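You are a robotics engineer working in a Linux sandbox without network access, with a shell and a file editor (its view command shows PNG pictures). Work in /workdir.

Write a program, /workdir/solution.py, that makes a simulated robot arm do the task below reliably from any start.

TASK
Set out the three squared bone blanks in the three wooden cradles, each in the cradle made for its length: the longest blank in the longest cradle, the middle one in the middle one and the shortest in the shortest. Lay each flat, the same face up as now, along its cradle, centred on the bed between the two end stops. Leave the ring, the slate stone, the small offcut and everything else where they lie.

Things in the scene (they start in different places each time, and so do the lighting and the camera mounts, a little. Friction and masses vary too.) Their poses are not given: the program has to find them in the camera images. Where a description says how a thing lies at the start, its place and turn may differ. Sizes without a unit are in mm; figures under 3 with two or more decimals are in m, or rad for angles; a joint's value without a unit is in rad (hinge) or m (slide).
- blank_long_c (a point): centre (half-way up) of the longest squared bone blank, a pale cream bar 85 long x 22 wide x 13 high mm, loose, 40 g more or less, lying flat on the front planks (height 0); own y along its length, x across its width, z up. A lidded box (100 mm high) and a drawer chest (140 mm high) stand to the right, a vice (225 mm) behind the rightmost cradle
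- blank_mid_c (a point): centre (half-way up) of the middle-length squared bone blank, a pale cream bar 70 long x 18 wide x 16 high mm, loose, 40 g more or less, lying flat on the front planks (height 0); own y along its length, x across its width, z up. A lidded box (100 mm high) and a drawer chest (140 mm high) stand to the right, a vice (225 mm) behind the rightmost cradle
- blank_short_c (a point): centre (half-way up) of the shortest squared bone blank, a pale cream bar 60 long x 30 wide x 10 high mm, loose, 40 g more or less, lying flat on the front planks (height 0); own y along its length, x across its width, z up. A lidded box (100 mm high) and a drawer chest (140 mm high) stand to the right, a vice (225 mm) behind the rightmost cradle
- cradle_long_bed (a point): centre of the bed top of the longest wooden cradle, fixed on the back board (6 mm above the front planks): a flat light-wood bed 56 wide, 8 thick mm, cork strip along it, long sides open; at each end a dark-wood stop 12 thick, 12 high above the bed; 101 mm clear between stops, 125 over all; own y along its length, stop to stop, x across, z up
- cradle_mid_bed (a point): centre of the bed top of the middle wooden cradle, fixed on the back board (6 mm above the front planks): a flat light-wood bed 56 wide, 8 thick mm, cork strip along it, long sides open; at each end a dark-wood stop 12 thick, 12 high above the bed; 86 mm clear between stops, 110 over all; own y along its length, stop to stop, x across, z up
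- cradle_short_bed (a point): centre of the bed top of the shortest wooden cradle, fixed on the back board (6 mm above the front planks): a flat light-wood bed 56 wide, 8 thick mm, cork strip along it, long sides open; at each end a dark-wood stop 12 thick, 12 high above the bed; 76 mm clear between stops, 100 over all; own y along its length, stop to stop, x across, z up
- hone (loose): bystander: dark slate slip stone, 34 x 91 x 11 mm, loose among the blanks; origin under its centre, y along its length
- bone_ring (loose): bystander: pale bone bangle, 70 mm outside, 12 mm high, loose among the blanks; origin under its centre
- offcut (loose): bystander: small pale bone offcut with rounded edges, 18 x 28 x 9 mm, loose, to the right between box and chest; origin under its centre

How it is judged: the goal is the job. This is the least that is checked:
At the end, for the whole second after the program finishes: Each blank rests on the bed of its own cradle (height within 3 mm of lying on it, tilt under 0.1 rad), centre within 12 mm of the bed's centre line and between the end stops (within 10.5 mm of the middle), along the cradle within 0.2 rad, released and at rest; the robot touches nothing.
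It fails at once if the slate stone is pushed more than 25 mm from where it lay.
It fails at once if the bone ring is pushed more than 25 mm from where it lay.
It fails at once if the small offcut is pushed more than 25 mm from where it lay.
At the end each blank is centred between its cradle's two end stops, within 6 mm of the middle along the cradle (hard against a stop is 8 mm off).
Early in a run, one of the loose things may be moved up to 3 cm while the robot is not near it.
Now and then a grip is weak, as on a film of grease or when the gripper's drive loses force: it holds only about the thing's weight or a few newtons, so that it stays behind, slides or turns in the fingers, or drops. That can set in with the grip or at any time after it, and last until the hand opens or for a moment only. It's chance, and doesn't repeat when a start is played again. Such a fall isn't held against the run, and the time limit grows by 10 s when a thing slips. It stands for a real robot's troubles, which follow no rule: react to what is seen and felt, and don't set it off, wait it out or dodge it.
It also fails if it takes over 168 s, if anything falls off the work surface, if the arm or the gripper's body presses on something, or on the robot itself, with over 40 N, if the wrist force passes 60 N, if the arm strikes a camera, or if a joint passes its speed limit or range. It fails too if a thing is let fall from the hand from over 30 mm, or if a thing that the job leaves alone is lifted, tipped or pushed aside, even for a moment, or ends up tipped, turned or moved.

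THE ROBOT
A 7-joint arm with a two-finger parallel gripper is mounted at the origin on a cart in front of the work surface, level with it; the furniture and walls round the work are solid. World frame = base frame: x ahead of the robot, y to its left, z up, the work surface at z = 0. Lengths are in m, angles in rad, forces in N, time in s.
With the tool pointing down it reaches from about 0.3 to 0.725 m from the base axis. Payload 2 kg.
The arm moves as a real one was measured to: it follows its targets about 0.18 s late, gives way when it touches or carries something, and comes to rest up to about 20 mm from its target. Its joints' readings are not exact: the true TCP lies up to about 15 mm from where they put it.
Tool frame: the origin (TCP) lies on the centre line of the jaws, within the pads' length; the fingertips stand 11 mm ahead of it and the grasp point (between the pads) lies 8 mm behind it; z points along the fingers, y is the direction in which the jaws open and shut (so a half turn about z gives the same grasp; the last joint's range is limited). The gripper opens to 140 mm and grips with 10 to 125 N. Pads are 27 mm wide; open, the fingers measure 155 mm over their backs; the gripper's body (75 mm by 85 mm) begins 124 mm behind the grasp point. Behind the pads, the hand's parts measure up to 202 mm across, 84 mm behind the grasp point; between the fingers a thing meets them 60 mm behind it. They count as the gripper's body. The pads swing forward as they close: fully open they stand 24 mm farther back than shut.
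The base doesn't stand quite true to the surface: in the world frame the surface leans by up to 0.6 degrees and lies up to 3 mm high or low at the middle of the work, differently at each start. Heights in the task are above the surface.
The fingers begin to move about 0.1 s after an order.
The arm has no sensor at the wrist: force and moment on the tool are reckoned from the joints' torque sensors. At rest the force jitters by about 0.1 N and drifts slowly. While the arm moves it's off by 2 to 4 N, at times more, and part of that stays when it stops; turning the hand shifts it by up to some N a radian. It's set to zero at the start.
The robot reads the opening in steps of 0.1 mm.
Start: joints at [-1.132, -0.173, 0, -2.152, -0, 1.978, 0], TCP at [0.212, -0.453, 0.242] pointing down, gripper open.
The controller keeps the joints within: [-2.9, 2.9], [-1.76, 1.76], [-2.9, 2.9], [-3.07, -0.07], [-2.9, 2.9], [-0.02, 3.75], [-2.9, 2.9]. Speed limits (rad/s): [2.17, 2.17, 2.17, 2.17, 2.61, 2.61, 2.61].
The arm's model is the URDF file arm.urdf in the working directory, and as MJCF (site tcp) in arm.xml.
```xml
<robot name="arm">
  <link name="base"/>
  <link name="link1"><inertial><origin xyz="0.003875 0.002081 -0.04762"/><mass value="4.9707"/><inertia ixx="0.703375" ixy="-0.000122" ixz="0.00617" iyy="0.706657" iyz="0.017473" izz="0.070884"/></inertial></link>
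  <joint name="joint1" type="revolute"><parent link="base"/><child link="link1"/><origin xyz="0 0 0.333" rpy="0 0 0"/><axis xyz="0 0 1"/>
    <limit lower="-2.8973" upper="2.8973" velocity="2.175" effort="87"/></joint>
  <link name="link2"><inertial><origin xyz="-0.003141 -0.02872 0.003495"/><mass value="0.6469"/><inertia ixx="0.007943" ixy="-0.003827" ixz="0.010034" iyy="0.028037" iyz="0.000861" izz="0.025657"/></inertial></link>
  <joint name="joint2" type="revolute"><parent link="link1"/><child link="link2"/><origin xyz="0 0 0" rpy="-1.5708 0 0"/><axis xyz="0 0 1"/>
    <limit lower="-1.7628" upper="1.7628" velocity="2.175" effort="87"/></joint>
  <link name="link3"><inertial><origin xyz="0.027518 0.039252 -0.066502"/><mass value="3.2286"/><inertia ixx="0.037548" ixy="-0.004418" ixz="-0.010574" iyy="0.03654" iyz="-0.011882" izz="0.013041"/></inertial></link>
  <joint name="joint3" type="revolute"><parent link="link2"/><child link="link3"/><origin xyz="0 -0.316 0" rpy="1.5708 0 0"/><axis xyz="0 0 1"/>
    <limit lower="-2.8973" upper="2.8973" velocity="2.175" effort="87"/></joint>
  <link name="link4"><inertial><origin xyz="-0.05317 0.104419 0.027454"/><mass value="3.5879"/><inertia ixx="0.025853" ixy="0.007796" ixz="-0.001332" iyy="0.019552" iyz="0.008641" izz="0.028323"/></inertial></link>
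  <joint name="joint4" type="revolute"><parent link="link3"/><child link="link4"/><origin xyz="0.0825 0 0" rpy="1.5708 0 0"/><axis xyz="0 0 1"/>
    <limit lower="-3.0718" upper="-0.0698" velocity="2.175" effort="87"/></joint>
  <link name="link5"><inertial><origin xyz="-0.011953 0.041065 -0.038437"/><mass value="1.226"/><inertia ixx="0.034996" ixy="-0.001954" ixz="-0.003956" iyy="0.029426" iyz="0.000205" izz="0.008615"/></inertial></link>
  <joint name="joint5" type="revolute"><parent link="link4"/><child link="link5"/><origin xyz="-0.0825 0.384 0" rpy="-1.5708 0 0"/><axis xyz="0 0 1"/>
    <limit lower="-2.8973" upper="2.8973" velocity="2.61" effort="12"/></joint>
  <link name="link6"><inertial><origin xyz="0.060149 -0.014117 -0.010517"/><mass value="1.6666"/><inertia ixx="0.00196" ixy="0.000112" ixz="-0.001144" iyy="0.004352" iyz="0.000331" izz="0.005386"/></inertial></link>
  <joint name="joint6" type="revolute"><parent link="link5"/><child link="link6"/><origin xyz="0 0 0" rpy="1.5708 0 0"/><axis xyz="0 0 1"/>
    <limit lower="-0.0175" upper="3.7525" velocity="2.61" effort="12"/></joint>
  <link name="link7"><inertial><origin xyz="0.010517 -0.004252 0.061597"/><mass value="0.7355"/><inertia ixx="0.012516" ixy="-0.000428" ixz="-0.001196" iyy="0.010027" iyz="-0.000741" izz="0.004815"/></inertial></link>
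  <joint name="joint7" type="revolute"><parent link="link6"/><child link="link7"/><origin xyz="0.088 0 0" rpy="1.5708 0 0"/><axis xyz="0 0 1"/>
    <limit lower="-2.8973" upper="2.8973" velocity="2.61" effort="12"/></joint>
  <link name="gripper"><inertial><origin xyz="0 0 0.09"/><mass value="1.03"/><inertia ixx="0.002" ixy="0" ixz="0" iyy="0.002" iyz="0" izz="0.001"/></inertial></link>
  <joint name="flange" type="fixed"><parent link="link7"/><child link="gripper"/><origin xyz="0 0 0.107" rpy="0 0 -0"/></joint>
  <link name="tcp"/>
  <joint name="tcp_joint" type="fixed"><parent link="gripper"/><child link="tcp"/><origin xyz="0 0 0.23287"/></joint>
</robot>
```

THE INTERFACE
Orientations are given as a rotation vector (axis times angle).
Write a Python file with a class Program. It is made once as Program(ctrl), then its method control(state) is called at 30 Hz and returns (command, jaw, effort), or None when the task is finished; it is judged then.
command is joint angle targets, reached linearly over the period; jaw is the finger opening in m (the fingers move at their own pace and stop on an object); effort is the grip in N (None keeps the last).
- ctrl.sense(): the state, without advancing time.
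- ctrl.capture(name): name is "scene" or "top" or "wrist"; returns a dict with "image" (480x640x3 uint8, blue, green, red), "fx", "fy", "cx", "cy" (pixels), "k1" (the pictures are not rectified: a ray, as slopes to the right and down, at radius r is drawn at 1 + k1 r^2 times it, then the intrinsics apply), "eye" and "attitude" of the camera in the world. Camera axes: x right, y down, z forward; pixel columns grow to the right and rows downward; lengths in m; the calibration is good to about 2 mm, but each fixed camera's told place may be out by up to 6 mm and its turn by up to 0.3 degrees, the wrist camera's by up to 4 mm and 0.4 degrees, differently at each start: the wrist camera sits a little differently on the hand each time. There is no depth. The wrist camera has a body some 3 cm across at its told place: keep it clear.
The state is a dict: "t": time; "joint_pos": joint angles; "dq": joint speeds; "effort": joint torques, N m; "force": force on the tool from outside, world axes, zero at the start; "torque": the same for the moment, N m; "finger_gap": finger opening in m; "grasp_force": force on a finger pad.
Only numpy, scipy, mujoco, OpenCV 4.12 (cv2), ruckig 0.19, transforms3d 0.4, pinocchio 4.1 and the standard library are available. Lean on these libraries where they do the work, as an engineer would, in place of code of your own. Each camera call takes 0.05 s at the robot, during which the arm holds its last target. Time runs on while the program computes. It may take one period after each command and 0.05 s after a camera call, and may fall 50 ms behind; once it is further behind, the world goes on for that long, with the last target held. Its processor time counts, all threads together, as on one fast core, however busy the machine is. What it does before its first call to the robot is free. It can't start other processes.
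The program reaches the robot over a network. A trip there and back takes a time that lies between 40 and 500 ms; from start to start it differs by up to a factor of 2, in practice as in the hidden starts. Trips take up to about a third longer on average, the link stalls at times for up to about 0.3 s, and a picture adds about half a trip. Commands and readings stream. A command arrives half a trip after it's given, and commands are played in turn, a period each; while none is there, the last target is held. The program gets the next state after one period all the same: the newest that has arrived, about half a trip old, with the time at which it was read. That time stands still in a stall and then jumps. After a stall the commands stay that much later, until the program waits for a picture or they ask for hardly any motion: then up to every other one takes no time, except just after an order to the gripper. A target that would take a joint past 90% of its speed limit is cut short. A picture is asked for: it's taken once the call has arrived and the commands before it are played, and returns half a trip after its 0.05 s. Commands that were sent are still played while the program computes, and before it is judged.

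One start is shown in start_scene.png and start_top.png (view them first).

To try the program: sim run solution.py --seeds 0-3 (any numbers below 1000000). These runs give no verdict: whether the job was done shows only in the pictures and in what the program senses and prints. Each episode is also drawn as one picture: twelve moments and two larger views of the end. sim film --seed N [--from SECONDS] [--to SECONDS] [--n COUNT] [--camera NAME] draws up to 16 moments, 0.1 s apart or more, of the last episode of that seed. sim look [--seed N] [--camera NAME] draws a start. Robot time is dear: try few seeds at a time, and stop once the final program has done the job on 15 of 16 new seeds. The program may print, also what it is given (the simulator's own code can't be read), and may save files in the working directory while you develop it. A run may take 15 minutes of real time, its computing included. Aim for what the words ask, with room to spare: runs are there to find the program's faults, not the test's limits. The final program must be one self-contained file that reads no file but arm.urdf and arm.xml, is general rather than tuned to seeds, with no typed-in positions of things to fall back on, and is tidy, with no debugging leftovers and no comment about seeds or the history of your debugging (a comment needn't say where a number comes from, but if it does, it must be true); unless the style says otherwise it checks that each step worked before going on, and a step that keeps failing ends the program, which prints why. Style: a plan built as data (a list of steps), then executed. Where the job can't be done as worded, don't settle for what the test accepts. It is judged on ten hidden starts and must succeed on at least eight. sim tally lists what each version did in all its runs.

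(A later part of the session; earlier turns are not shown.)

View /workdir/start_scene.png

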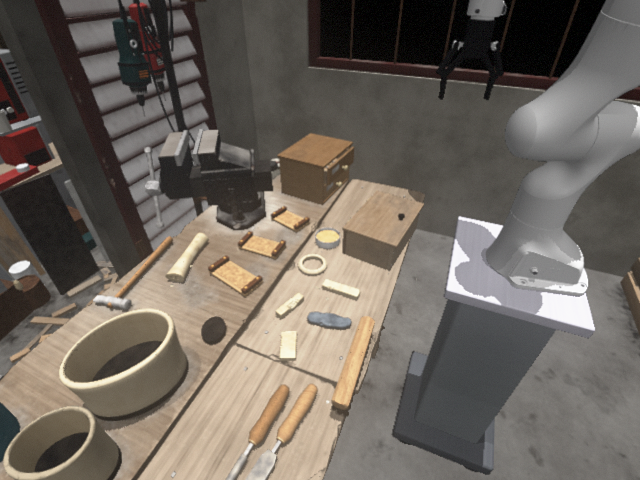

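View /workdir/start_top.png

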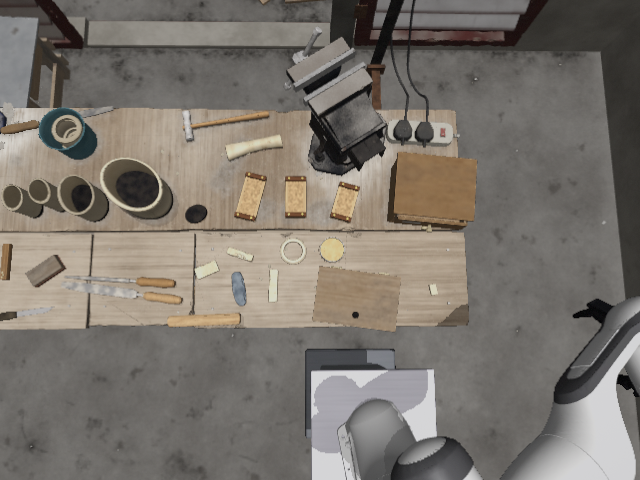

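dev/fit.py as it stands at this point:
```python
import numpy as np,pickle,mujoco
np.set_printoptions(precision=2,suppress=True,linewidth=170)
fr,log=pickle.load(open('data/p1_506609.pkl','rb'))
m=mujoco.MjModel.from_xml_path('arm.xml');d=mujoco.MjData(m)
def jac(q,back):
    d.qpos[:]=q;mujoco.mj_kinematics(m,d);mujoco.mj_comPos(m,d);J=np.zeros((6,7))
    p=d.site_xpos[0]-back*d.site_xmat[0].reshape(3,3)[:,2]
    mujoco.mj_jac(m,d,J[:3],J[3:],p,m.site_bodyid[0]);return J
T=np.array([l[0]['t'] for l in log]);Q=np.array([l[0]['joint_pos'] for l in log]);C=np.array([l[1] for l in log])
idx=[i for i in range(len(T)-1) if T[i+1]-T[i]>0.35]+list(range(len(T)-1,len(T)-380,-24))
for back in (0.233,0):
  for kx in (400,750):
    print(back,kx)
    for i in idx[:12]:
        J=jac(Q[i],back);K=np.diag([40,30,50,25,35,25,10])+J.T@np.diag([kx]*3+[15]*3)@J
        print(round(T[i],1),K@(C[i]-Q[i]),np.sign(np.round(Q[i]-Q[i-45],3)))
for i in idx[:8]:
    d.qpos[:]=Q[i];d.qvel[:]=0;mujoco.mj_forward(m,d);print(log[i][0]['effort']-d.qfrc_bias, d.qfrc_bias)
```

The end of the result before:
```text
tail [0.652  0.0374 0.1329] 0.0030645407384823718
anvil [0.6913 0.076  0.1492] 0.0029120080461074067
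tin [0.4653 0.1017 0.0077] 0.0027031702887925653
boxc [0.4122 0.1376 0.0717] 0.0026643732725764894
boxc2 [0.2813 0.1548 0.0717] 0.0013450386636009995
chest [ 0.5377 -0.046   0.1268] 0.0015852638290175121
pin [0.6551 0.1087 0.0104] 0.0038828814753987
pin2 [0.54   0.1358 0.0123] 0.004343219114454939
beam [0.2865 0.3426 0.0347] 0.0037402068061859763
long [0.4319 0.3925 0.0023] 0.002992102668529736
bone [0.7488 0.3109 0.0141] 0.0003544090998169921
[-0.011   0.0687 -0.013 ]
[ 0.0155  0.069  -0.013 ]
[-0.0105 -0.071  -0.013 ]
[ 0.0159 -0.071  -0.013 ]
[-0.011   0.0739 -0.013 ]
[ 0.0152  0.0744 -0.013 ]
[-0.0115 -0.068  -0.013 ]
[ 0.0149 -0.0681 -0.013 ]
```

```bash
cd /workdir; cat > dev/head.py <<'E'
"""Lay three bone blanks, each centred in the cradle made for its length.

The top camera finds things roughly; the wrist camera measures them relative to
the hand just before each grasp and each set-down; heights are found by touch.
The job is the list of steps from make_plan(), which Program.execute() runs.
Lengths are in m, angles in rad.
"""
from collections import namedtuple
from dataclasses import dataclass, replace

import cv2
import mujoco
import numpy as np
from scipy.spatial.transform import Rotation

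cv2.setNumThreads(1)

# ------------------------------------------------------------------ the task

BLANK_SIZE = {"long": (0.085, 0.022, 0.013),        # length, width, height
              "mid": (0.070, 0.018, 0.016),
              "short": (0.060, 0.030, 0.010)}
CRADLE_LENGTH = {"long": 0.125, "mid": 0.110, "short": 0.100}
BED_WIDTH = 0.056
BED_HEIGHT = 0.014          # above the front planks
STOP_SIZE = 0.012           # thickness, and height above the bed
BOX_HEIGHT = 0.100
REACH = (0.28, 0.73)

PAD_WIDTH = 0.027
FINGER_THICKNESS = 0.0075
FULL_OPENING = 0.140


class StepFailed(Exception):
    """A step's own check found that it did not work."""


def wrap(angle, period=np.pi):
    return (angle + period / 2) % period - period / 2


def turn(yaw):
    return Rotation.from_rotvec([0.0, 0.0, yaw]).as_matrix()


@dataclass(frozen=True)
class Pose:
    """Middle of a thing's underside (a cradle's bed top), and the heading of its length."""
    pos: np.ndarray
    yaw: float

    def at(self, along=0.0, across=0.0, up=0.0):
        return self.pos + turn(self.yaw) @ [along, across, up]

    def local(self, point):
        return turn(self.yaw).T @ (point - self.pos)

    def facing(self, yaw):
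        """The same pose, with the end that points nearer to yaw taken as the front."""
        return replace(self, yaw=yaw + wrap(self.yaw - yaw))

E
cat > dev/vision.py <<'E'

# -------------------------------------------------------------------- vision

Match = namedtuple("Match", "score name pose")


class View:
    """A picture with its camera, reduced to colour ratios, which shadows hardly change."""

    def __init__(self, shot, eye=None):
        self.eye = np.asarray(shot["eye"] if eye is None else eye, float)
        self.axes = Rotation.from_rotvec(shot["attitude"]).as_matrix()
        self.focal = np.array([shot["fx"], shot["fy"]])
        self.centre = np.array([shot["cx"], shot["cy"]])
        self.k1 = shot["k1"]
        self.image = shot["image"].astype(np.float32)
        blue, green, red = cv2.split(np.log(cv2.GaussianBlur(self.image, (0, 0), 0.6) + 4.0))
        lit = cv2.GaussianBlur(self.image[..., 2], (0, 0), 1.5) > 36     # not the black hand
        lit = cv2.erode(lit.astype(np.float32), np.ones((3, 3), np.uint8))
        self.layers = cv2.merge([green - blue, red - green, green, lit])

    def project(self, points):
        ray = (points - self.eye) @ self.axes
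        slope = ray[..., :2] / ray[..., 2:]
        return slope * (1 + self.k1 * (slope ** 2).sum(-1, keepdims=True)) * self.focal + self.centre

    def ray(self, pixel):
        drawn = (np.asarray(pixel) - self.centre) / self.focal
        return self.axes @ np.append(drawn / (1 + self.k1 * drawn @ drawn), 1.0)

    def sample(self, pixels):
        """Yellowness, redness, log brightness and validity at a 2-D array of pixels."""
        layers = cv2.remap(self.layers, pixels.astype(np.float32), None, cv2.INTER_LINEAR)
        return layers[..., 0], layers[..., 1], layers[..., 2], layers[..., 3] > 0.99


class Plan:
    """A view redrawn from above on a level plane: rows run along x, columns along y."""

    def __init__(self, view, low, high, height, cell):
        self.low, self.height, self.cell = np.asarray(low, float), height, cell
        x, y = np.meshgrid(np.arange(low[0], high[0], cell), np.arange(low[1], high[1], cell),
                           indexing="ij")
        self.points = np.dstack([x, y, np.full_like(x, height)])
        yellow, red, _, self.seen = view.sample(view.project(self.points))
        wood = self.seen & (np.abs(yellow - 1.3 * red) < 0.2) & (red > 0.03)
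        if not wood.any():
            raise StepFailed("the bench is not in the picture")
        # The bare bench is the commonest wood colour: other colours are taken relative to it.
        counts, edges = np.histogram(yellow[wood], np.arange(0.0, 0.5, 0.01))
        common = edges[np.argmax(np.convolve(counts, [1, 2, 3, 2, 1], "same"))] + 0.005
        bench = wood & (np.abs(yellow - common) < 0.025)
        self.yellow = yellow - np.median(yellow[bench])
        self.red = red - np.median(red[bench])

    def bone(self):
        """0..1: cream, or bleached white by strong light."""
        cream = np.maximum(self.yellow - 1.3 * self.red, -self.red - 0.01)
        return ramp(cream, 0.01, 0.045) * (np.abs(self.yellow) < 0.11) * self.seen

    def orange(self):
        """0..1: cradle wood, cork and the like."""
        return ramp(self.yellow, 0.06, 0.12) * self.seen

    def dark_wood(self):
        return ramp(self.red, 0.15, 0.22) * self.seen

    def things(self):
        """Mask of whatever is not bare bench, without specks and chips."""
        mask = (self.bone() > 0.6) | (self.seen & (np.abs(self.yellow) > 0.07))
        mask = cv2.morphologyEx(mask.astype(np.uint8), cv2.MORPH_OPEN, np.ones((3, 3), np.uint8))
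        _, labels, stats, _ = cv2.connectedComponentsWithStats(mask)
        return (mask > 0) & (stats[labels, cv2.CC_STAT_AREA] * self.cell ** 2 > 2e-4)

    def inside(self, pose, length, width):
        local = (self.points - pose.pos) @ turn(pose.yaw)
        return (np.abs(local[..., 0]) < length / 2) & (np.abs(local[..., 1]) < width / 2)

    def distance_to(self, mask):
        """Function giving the distance from points to the nearest cell of the mask."""
        field = cv2.distanceTransform((~mask).astype(np.uint8), cv2.DIST_L2, 5) * self.cell

        def lookup(points):
            index = np.rint((points[..., :2] - self.low) / self.cell).astype(int)
            index = np.clip(index, 0, np.array(field.shape) - 1)
            return field[index[..., 0], index[..., 1]]
        return lookup

    def correlate(self, terms, yaws):
        """Best score and heading per cell, for (layer, inner rectangle, outer rectangle) terms.

        A term scores the layer's mean in the inner rectangle less its mean between the two.
        """
        radius = int(max(np.hypot(*outer) for _, _, outer in terms) / 2 / self.cell) + 1
        dx, dy = np.mgrid[-radius:radius + 1, -radius:radius + 1] * self.cell
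        best, heading = np.full(self.seen.shape, -np.inf), np.zeros(self.seen.shape)
        for yaw in yaws:
            along = np.abs(dx * np.cos(yaw) + dy * np.sin(yaw))
            across = np.abs(dy * np.cos(yaw) - dx * np.sin(yaw))
            score = 0.0
            for layer, *rectangles in terms:
                inner, outer = (ramp(length / 2 - along, -self.cell / 2, self.cell / 2)
                                * ramp(width / 2 - across, -self.cell / 2, self.cell / 2)
                                for length, width in rectangles)
                kernel = inner / inner.sum() - (outer - inner) / (outer - inner).sum()
                score = score + cv2.filter2D(layer, -1, kernel, borderType=cv2.BORDER_CONSTANT)
            better = score > best
            best[better], heading[better] = score[better], yaw
        return best, heading

    def peaks(self, name, scores, allowed, base, count=4):
        """The best few well separated matches, as poses standing at height base."""
        score, heading = np.where(allowed, scores[0], -np.inf), scores[1]
        found = []
        for _ in range(count):
            index = np.unravel_index(np.argmax(score), score.shape)
            point = self.points[index]
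            found.append(Match(score[index], name, Pose(np.append(point[:2], base), heading[index])))
            score[np.linalg.norm(self.points - point, axis=-1) < 0.03] = -np.inf
        return found

    def blank_scores(self, name, yaws):
        length, width, _ = BLANK_SIZE[name]
        return self.correlate([(self.bone(), (length, width), (length + 0.016, width + 0.012))], yaws)

    def cradle_scores(self, name, yaws):
        length = CRADLE_LENGTH[name]
        body = self.orange(), (length, BED_WIDTH), (length + 0.016, BED_WIDTH + 0.016)
        stops = -self.dark_wood(), (length - 2 * STOP_SIZE, BED_WIDTH), (length, BED_WIDTH)
        score, heading = self.correlate([body, stops], yaws)
        return score / 2, heading


def ramp(values, low, high):
    return np.clip((values - low) / (high - low), 0, 1).astype(np.float32)


def assign(candidates, least_score, kind):
    """One match per name, in different places, with the best total score."""
    def apart(choice):
        return all(np.linalg.norm(a.pose.pos - b.pose.pos) > 0.025
                   for a, b in itertools.combinations(choice, 2))
    best = max(filter(apart, itertools.product(*candidates)),
               key=lambda choice: sum(match.score for match in choice))
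    for match in best:
        if match.score < least_score:
            raise StepFailed(f"the {match.name} {kind} is not to be seen")
    return {match.name: match.pose for match in best}


def blank_model(name):
    """Boxes, as (middle of the underside, size), whose outlines show in a picture."""
    return [((0.0, 0.0, 0.0), BLANK_SIZE[name])]


def cradle_model(name):
    offset = (CRADLE_LENGTH[name] - STOP_SIZE) / 2
    return [((end * offset, 0.0, 0.0), (STOP_SIZE, BED_WIDTH, STOP_SIZE)) for end in (-1, 1)]


def outline(view, model, pose):
    """Points on the boxes' silhouettes (in the thing's frame) and the edges' unit tangents."""
    points, tangents = [], []
    for middle, size in model:
        corners = middle + np.array(list(itertools.product((-.5, .5), (-.5, .5), (0, 1)))) * size
        pixels = view.project(pose.pos + corners @ turn(pose.yaw).T)
        hull = cv2.convexHull(pixels.astype(np.float32), returnPoints=False).ravel()
        for a, b in zip(hull, np.roll(hull, -1)):
            span = np.linalg.norm(pixels[b] - pixels[a])
            count = int(span / 5) - 1
            for share in np.linspace(0, 1, count + 2)[1:-1] if count > 0 else []:
                points.append(corners[a] + share * (corners[b] - corners[a]))
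                tangents.append((pixels[b] - pixels[a]) / span)
    return np.array(points), np.array(tangents)


def find_edges(view, pixels, tangents, reach):
    """Offset (pixels) of the strongest colour step across each outline point, and its weight."""
    normals = tangents[:, ::-1] * [1, -1]
    offsets = np.arange(-reach - 2, reach + 2.1, 0.5)
    grid = (pixels[:, None, None] + offsets[:, None, None] * normals[:, None, None]
            + np.arange(-2, 3)[:, None] * tangents[:, None, None])
    yellow, red, _, seen = (layer.reshape(grid.shape[:3])
                            for layer in view.sample(grid.reshape(len(pixels), -1, 2)))
    yellow, red = (sliding_window_view(layer.mean(2), 9, axis=1) @ EDGE_FILTER for layer in (yellow, red))
    clear = sliding_window_view(seen.all(2), 9, axis=1).all(2)
    step = np.hypot(yellow - 1.3 * red, red) * clear
    offsets = offsets[4:-4]
    best = np.argmax(step * np.exp(-0.5 * (offsets / reach) ** 2), axis=1)
    strength = step[np.arange(len(best)), best]
    return normals, offsets[best], ramp(strength, 0.015, 0.04) * clear[:, len(offsets) // 2]


EDGE_FILTER = np.array([-1, -1, -1, -1, 0, 1, 1, 1, 1]) / 4


def fit_outline(view, model, guess, height_doubt):
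    """Fit x, y, height and heading to the colour edges; also gives the share of outline found."""
    start = np.append(guess.pos, guess.yaw)
    prior = np.diag(1 / np.array([0.02, 0.02, height_doubt, 0.3]))
    state = start.copy()
    for reach in (10, 10, 7, 5, 4, 3, 3):
        points, tangents = outline(view, model, Pose(state[:3], state[3]))

        def draw(x):
            return view.project(x[:3] + points @ turn(x[3]).T)
        pixels = draw(state)
        normals, offsets, weights = find_edges(view, pixels, tangents, reach)
        slopes = np.stack([((draw(state + 1e-5 * e) - pixels) * normals).sum(1) / 1e-5
                           for e in np.eye(4)], axis=1)
        change, trust = np.zeros(4), weights
        for _ in range(4):
            root = np.sqrt(trust / 4)
            change = np.linalg.lstsq(np.vstack([slopes * root[:, None], prior]),
                                     np.append(offsets * root, prior @ (start - state)), rcond=None)[0]
            misfit = offsets - slopes @ change
            trust = weights / (1 + (misfit / (0.3 * reach)) ** 2)
        state += change
    return Pose(state[:3], state[3]), float(np.mean(weights * (np.abs(misfit) < 1.5)))

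E
cat > dev/t1.py <<'E'
import itertools,pickle,time,sys
from numpy.lib.stride_tricks import sliding_window_view
exec(open('dev/head.py').read()+open('dev/vision.py').read())
np.set_printoptions(precision=4,suppress=True)
fr,log=pickle.load(open('data/p1_506609.pkl','rb'))
def draw(im,v,model,pose,c=(0,0,255),k=1):
    pts,_=outline(v,model,pose)
    for p in v.project(pose.pos+pts@turn(pose.yaw).T): cv2.circle(im,tuple(np.rint((p+.5)*k-.5).astype(int)),1,c,-1)
def survey(shot):
    v=View(shot);out={}
    pl=Plan(v,(0.22,-.55),(0.8,.65),0.018,0.0025)
    r=np.linalg.norm(pl.points[...,:2],axis=-1);ok=(r>REACH[0])&(r<REACH[1])
    yaws=np.arange(0,np.pi,np.pi/36)
    c=[pl.peaks(n,pl.cradle_scores(n,yaws),ok,BED_HEIGHT) for n in BLANK_SIZE]
    b=[pl.peaks(n,pl.blank_scores(n,yaws),ok,0) for n in BLANK_SIZE]
    return v,pl,c,b
if __name__=='__main__':
    ims=[]
    for s in range(1,31):
        sh=dict(fr[0]);sh['image']=cv2.imread(f'pics/look_{s if s<7 else s+1}.png')
        t=time.time();v,pl,c,b=survey(sh);C=assign(c,0,'');B=assign(b,0,'')
        print(s,round(time.time()-t,2),' | '.join(' '.join('%.2f'%m.score for m in x) for x in c+b))
        im=sh['image'].copy()
        for n,col in zip(BLANK_SIZE,[(0,0,255),(0,160,0),(255,0,0)]):
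            for P,(l,w) in ((C[n],(CRADLE_LENGTH[n],BED_WIDTH)),(B[n],BLANK_SIZE[n][:2])):
                cv2.polylines(im,[np.rint(v.project(np.array([P.at(a*l/2,b*w/2,.012) for a,b in((1,1),(1,-1),(-1,-1),(-1,1))]))).astype(np.int32)],True,col)
        ims.append(im[140:340,160:420])
    cv2.imwrite('m.png',np.vstack([np.hstack(ims[i:i+6]) for i in range(0,30,6)]))
E
python dev/t1.py
```

View /workdir/m.png

```text
1 2.15 0.75 0.58 0.51 0.25 | 0.74 0.63 0.55 0.30 | 0.66 0.56 0.55 0.49 | 0.77 0.72 0.51 0.51 | 0.81 0.60 0.56 0.53 | 0.78 0.64 0.64 0.64
2 2.12 0.78 0.52 0.48 0.31 | 0.76 0.62 0.55 0.29 | 0.77 0.57 0.55 0.42 | 0.83 0.68 0.51 0.48 | 0.82 0.57 0.56 0.54 | 0.86 0.62 0.59 0.56
3 2.11 0.76 0.53 0.49 0.34 | 0.76 0.60 0.54 0.29 | 0.77 0.57 0.54 0.47 | 0.77 0.73 0.51 0.50 | 0.82 0.58 0.52 0.51 | 0.83 0.66 0.62 0.61
4 2.03 0.76 0.52 0.49 0.32 | 0.75 0.65 0.54 0.36 | 0.76 0.54 0.54 0.49 | 0.77 0.76 0.46 0.45 | 0.79 0.55 0.52 0.50 | 0.81 0.66 0.63 0.57
5 2.15 0.69 0.50 0.45 0.30 | 0.68 0.52 0.51 0.29 | 0.68 0.51 0.50 0.46 | 0.79 0.74 0.50 0.50 | 0.80 0.55 0.52 0.51 | 0.84 0.67 0.65 0.59
6 2.13 0.59 0.49 0.41 0.26 | 0.66 0.51 0.43 0.24 | 0.59 0.51 0.42 0.38 | 0.63 0.57 0.38 0.34 | 0.57 0.45 0.40 0.39 | 0.63 0.60 0.58 0.51
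7 2.06 0.72 0.40 0.36 0.30 | 0.54 0.54 0.52 0.37 | 0.59 0.52 0.47 0.38 | 0.76 0.62 0.47 0.40 | 0.69 0.54 0.46 0.41 | 0.68 0.68 0.67 0.57
8 2.07 0.74 0.53 0.48 0.35 | 0.75 0.59 0.52 0.28 | 0.77 0.54 0.52 0.48 | 0.74 0.70 0.51 0.51 | 0.75 0.56 0.51 0.51 | 0.78 0.68 0.65 0.58
9 2.02 0.75 0.44 0.40 0.25 | 0.66 0.54 0.51 0.25 | 0.67 0.54 0.51 0.39 | 0.78 0.72 0.48 0.46 | 0.78 0.56 0.51 0.42 | 0.79 0.65 0.59 0.57
10 2.08 0.60 0.51 0.48 0.31 | 0.73 0.57 0.50 0.24 | 0.70 0.56 0.50 0.24 | 0.82 0.70 0.51 0.48 | 0.81 0.57 0.53 0.52 | 0.84 0.60 0.55 0.54
11 2.18 0.75 0.52 0.49 0.31 | 0.76 0.62 0.53 0.27 | 0.73 0.57 0.54 0.45 | 0.79 0.74 0.71 0.69 | 0.79 0.72 0.71 0.68 | 0.84 0.62 0.59 0.59
12 2.08 0.68 0.46 0.42 0.31 | 0.65 0.55 0.47 0.24 | 0.73 0.50 0.47 0.40 | 0.73 0.72 0.44 0.42 | 0.73 0.53 0.49 0.42 | 0.80 0.63 0.60 0.57
13 2.05 0.69 0.53 0.48 0.28 | 0.72 0.64 0.53 0.29 | 0.70 0.54 0.52 0.50 | 0.82 0.72 0.51 0.50 | 0.81 0.58 0.56 0.54 | 0.82 0.61 0.59 0.56
14 2.12 0.71 0.52 0.49 0.31 | 0.74 0.63 0.53 0.30 | 0.73 0.53 0.53 0.48 | 0.79 0.73 0.65 0.64 | 0.79 0.73 0.72 0.72 | 0.79 0.65 0.62 0.59
15 2.13 0.63 0.48 0.45 0.27 | 0.66 0.56 0.48 0.30 | 0.65 0.48 0.47 0.45 | 0.79 0.73 0.45 0.42 | 0.80 0.54 0.52 0.47 | 0.78 0.65 0.59 0.53
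16 2.02 0.75 0.53 0.47 0.36 | 0.76 0.58 0.53 0.27 | 0.75 0.56 0.53 0.47 | 0.80 0.72 0.52 0.46 | 0.81 0.61 0.55 0.54 | 0.84 0.63 0.61 0.55
17 2.1 0.65 0.53 0.47 0.28 | 0.65 0.60 0.50 0.31 | 0.63 0.50 0.49 0.48 | 0.79 0.76 0.51 0.51 | 0.78 0.55 0.55 0.51 | 0.77 0.67 0.65 0.63
18 1.94 0.76 0.51 0.49 0.34 | 0.74 0.58 0.54 0.27 | 0.77 0.59 0.54 0.41 | 0.80 0.70 0.59 0.49 | 0.81 0.65 0.57 0.54 | 0.85 0.62 0.61 0.60
19 2.17 0.76 0.52 0.47 0.31 | 0.73 0.55 0.54 0.34 | 0.70 0.55 0.54 0.41 | 0.79 0.72 0.47 0.47 | 0.80 0.54 0.54 0.49 | 0.80 0.62 0.57 0.55
20 2.22 0.69 0.52 0.48 0.32 | 0.73 0.59 0.51 0.27 | 0.73 0.55 0.51 0.45 | 0.77 0.73 0.51 0.51 | 0.76 0.55 0.51 0.51 | 0.84 0.65 0.62 0.58
21 2.11 0.65 0.48 0.43 0.30 | 0.65 0.52 0.49 0.29 | 0.62 0.52 0.49 0.40 | 0.81 0.70 0.45 0.44 | 0.81 0.56 0.53 0.45 | 0.84 0.61 0.57 0.50
22 2.04 0.72 0.37 0.32 0.28 | 0.59 0.51 0.36 0.31 | 0.51 0.47 0.45 0.41 | 0.73 0.72 0.53 0.44 | 0.64 0.53 0.47 0.43 | 0.60 0.59 0.57 0.57
23 2.14 0.53 0.49 0.44 0.34 | 0.78 0.64 0.53 0.25 | 0.78 0.58 0.52 0.25 | 0.76 0.74 0.61 0.55 | 0.79 0.55 0.53 0.52 | 0.81 0.65 0.64 0.61
24 2.14 0.73 0.45 0.40 0.31 | 0.57 0.53 0.53 0.29 | 0.59 0.53 0.49 0.40 | 0.69 0.50 0.38 0.36 | 0.69 0.46 0.44 0.39 | 0.59 0.52 0.45 0.43
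25 2.13 0.67 0.48 0.43 0.33 | 0.64 0.51 0.48 0.27 | 0.64 0.48 0.47 0.40 | 0.78 0.73 0.54 0.51 | 0.81 0.59 0.55 0.52 | 0.84 0.65 0.58 0.57
26 2.16 0.68 0.52 0.46 0.35 | 0.70 0.54 0.50 0.29 | 0.68 0.53 0.50 0.42 | 0.81 0.71 0.45 0.44 | 0.83 0.54 0.53 0.45 | 0.85 0.63 0.61 0.53
27 2.14 0.82 0.55 0.51 0.35 | 0.81 0.64 0.58 0.31 | 0.80 0.60 0.57 0.42 | 0.84 0.73 0.46 0.44 | 0.82 0.56 0.55 0.42 | 0.83 0.63 0.57 0.53
28 2.19 0.76 0.51 0.47 0.24 | 0.68 0.65 0.54 0.32 | 0.71 0.54 0.50 0.48 | 0.68 0.59 0.40 0.37 | 0.64 0.48 0.42 0.40 | 0.62 0.59 0.58 0.50
29 2.18 0.76 0.52 0.49 0.30 | 0.75 0.60 0.54 0.29 | 0.75 0.56 0.55 0.48 | 0.81 0.72 0.71 0.70 | 0.81 0.72 0.69 0.64 | 0.75 0.63 0.57 0.56
30 2.2 0.77 0.55 0.50 0.34 | 0.81 0.61 0.54 0.27 | 0.80 0.62 0.53 0.41 | 0.82 0.72 0.56 0.51 | 0.77 0.57 0.55 0.55 | 0.85 0.62 0.57 0.54
```

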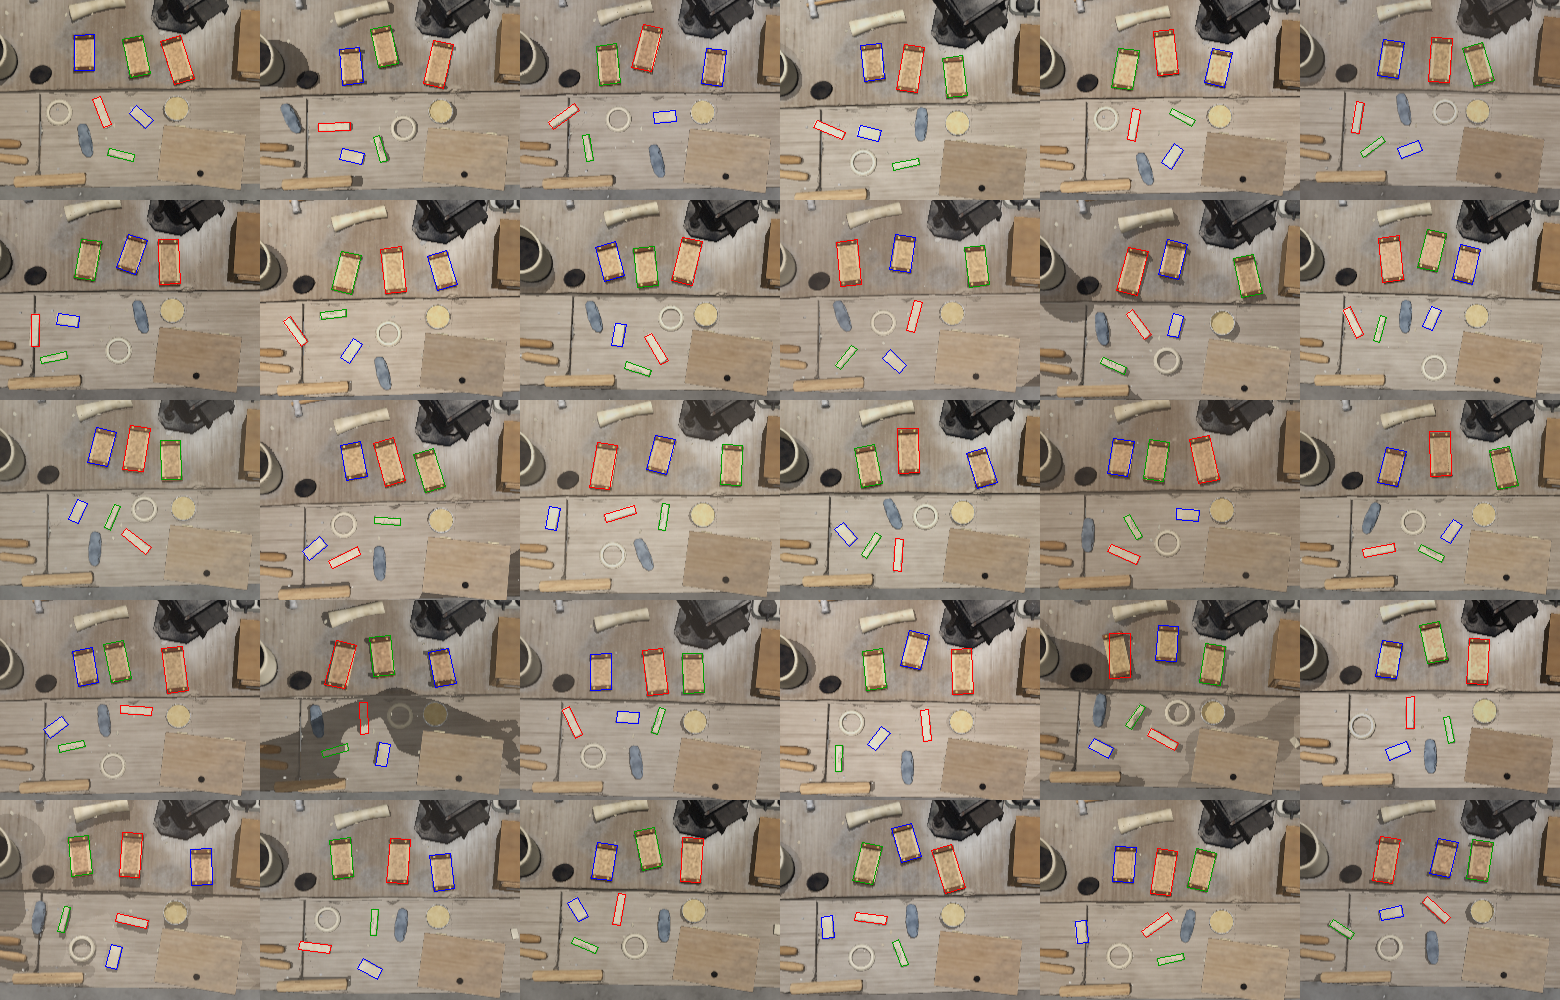

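```bash
cd /workdir; cat > dev/t2.py <<'E'
exec(open('dev/t1.py').read().split("if __name__")[0])
v,pl,c,b=survey(fr[0]);C=assign(c,0,'');B=assign(b,0,'')
ims=[]
for n in B: print(n,B[n],C[n])
for f in [f for f in fr if f['name']=='wrist'][1:]:
    t=time.time();v=View(f);im=f['image'].copy();print('view',f['eye'],time.time()-t)
    for n in B:
      for kind,P,model in (('b',B[n],blank_model(n)),('c',C[n],cradle_model(n))):
        px=v.project(P.pos)
        if not(0<px[0]<640 and 0<px[1]<400):continue
        t=time.time()
        pl=Plan(v,P.pos[:2]-.11,P.pos[:2]+.11,P.pos[2]+.008,.002)
        ok=np.linalg.norm(pl.points[...,:2]-P.pos[:2],axis=-1)<.04
        y=P.yaw+np.arange(-4,5)*.05
        m=pl.peaks(n,pl.blank_scores(n,y) if kind=='b' else pl.cradle_scores(n,y),ok,P.pos[2],1)[0]
        t1=time.time();p,q=fit_outline(v,model,m.pose,.008)
        print('  ',kind,n,'%.2f'%m.score,p.pos*1e3,'%.3f %.2f'%(p.yaw,q),'%.2f %.2f'%(t1-t,time.time()-t1));draw(im,v,model,p)
    ims.append(im)
cv2.imwrite('m.png',np.vstack([np.hstack(ims[i:i+2]) for i in range(0,6,2)]))
E
python dev/t2.py
```

View /workdir/m.png

```text
long Pose(pos=array([0.4325, 0.39  , 0.    ]), yaw=np.float64(1.5707963267948966)) Pose(pos=array([0.595, 0.105, 0.014]), yaw=np.float64(2.8797932657906435))
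mid Pose(pos=array([0.37  , 0.2675, 0.    ]), yaw=np.float64(0.2617993877991494)) Pose(pos=array([0.65 , 0.25 , 0.014]), yaw=np.float64(0.17453292519943295))
short Pose(pos=array([0.3525, 0.3425, 0.    ]), yaw=np.float64(1.3089969389957472)) Pose(pos=array([0.5975, 0.3425, 0.014 ]), yaw=np.float64(0.08726646259971647))
view [0.3494 0.2266 0.4596] 0.010862112045288086
   b long 0.81 [444.0677 391.1238  -2.9894] 1.579 0.95 0.01 0.02
   b mid 0.82 [389.9986 292.1746  -2.2562] 0.303 0.94 0.02 0.01
   b short 0.86 [361.8958 339.6327  -1.0839] 1.324 1.00 0.02 0.01
view [0.4797 0.1329 0.4577] 0.008181571960449219
   b long 0.63 [440.5599 349.0805  -2.9333] 1.593 0.53 0.02 0.01
   c long 0.78 [604.3589  97.8433  16.995 ] 2.914 0.66 0.03 0.01
   c mid 0.78 [657.3544 241.0107  17.9718] 0.227 0.56 0.03 0.01
   c short 0.61 [604.5412 332.7175  15.4365] 0.039 0.52 0.03 0.01
view [0.4833 0.2067 0.333 ] 0.0050008296966552734
   b long 0.53 [439.033  352.375   -4.5556] 1.590 0.45 0.01 0.01
   c long 0.34 [606.1476  98.4038   6.9292] 2.926 0.46 0.03 0.01
   c short 0.50 [603.4846 339.8827  17.7548] 0.063 0.36 0.02 0.01
view [0.3884 0.2287 0.3295] 0.005034208297729492
   b long 0.83 [441.1396 393.4599  -6.5139] 1.590 0.79 0.02 0.01
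   b mid 0.78 [387.1211 293.0121  -3.095 ] 0.308 0.93 0.02 0.01
   b short 0.85 [358.4379 341.4142  -4.5976] 1.333 1.00 0.01 0.01
view [0.3662 0.2377 0.2944] 0.008279800415039062
   b mid 0.66 [385.9733 297.4207  -4.5722] 0.308 0.77 0.02 0.01
   b short 0.85 [357.5044 345.0675  -2.3906] 1.331 1.00 0.02 0.01
view [0.3831 0.2582 0.2881] 0.005912065505981445
   b long 0.65 [440.8434 375.4089  -8.9178] 1.593 0.54 0.02 0.01
   b mid 0.84 [385.9757 291.5366  -2.3256] 0.312 0.95 0.02 0.01
```

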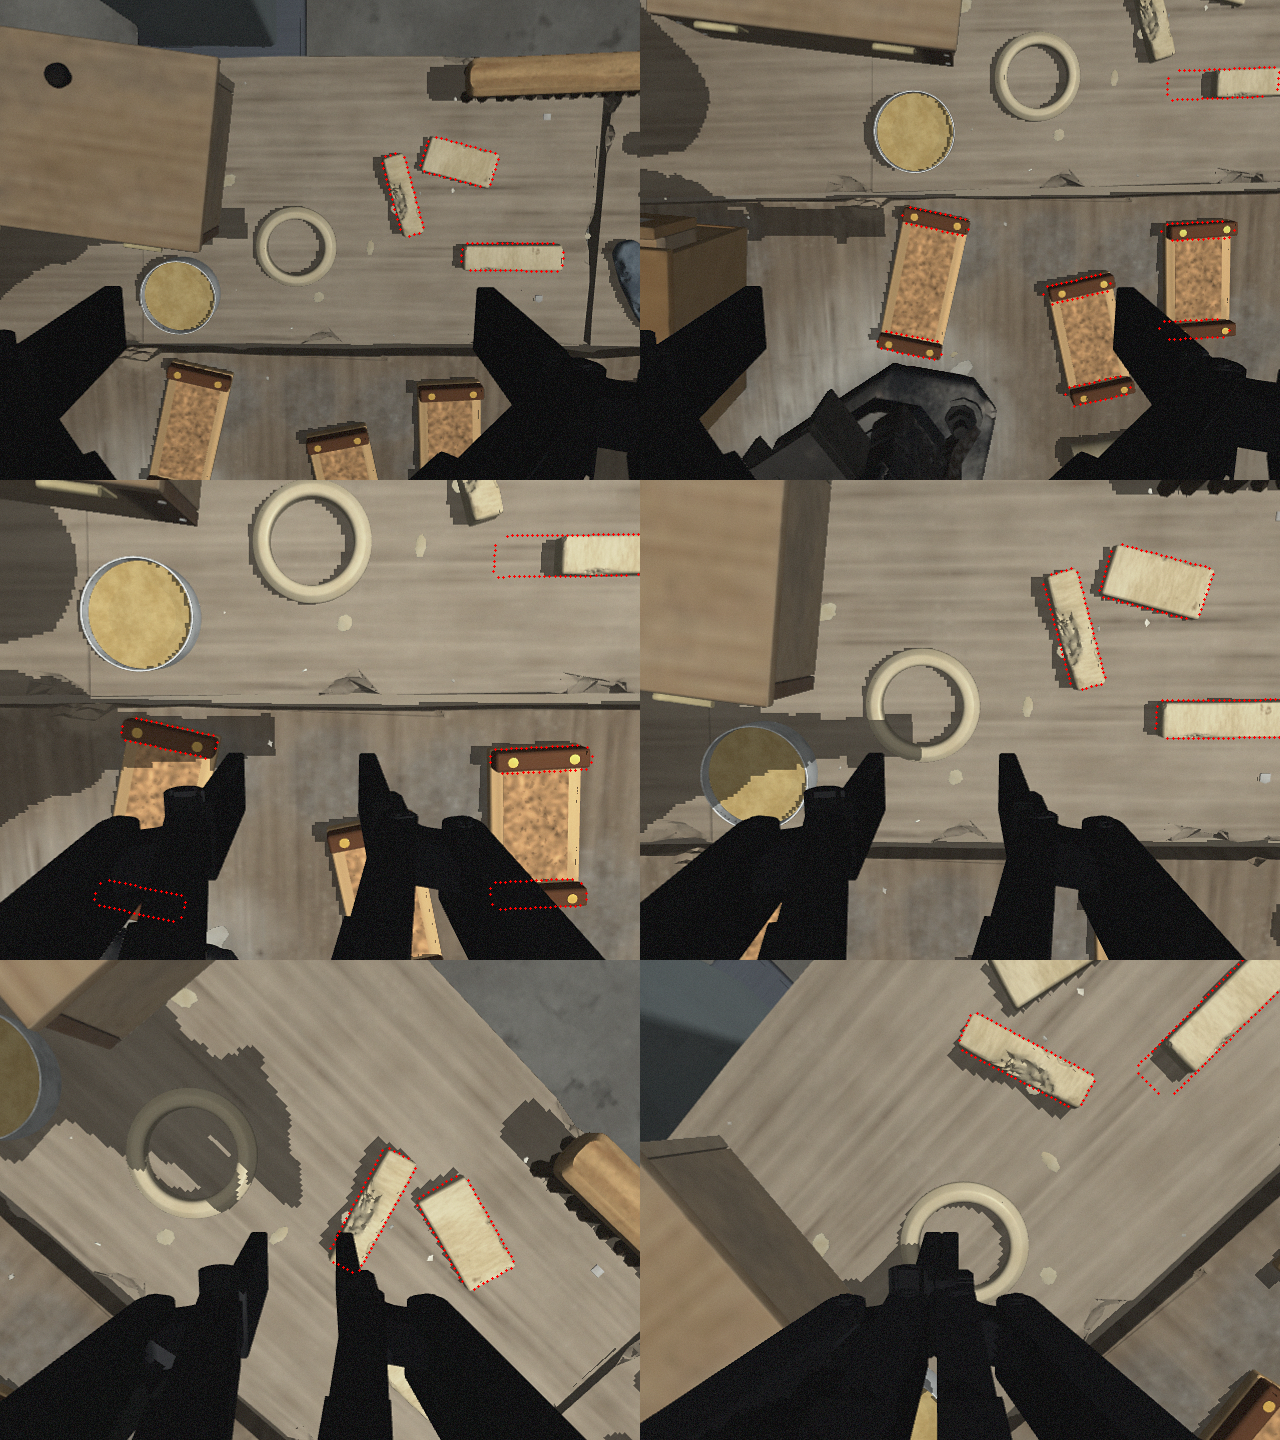

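```bash
cd /workdir; python -c "
import cv2,numpy as np
m=cv2.imread('m.png');cv2.imwrite('m2.png',np.hstack([cv2.resize(m[190:380,850:1000],None,fx=5,fy=5,interpolation=cv2.INTER_NEAREST),cv2.resize(m[730:920,470:620],None,fx=5,fy=5,interpolation=cv2.INTER_NEAREST)]))"
```

View /workdir/m2.png

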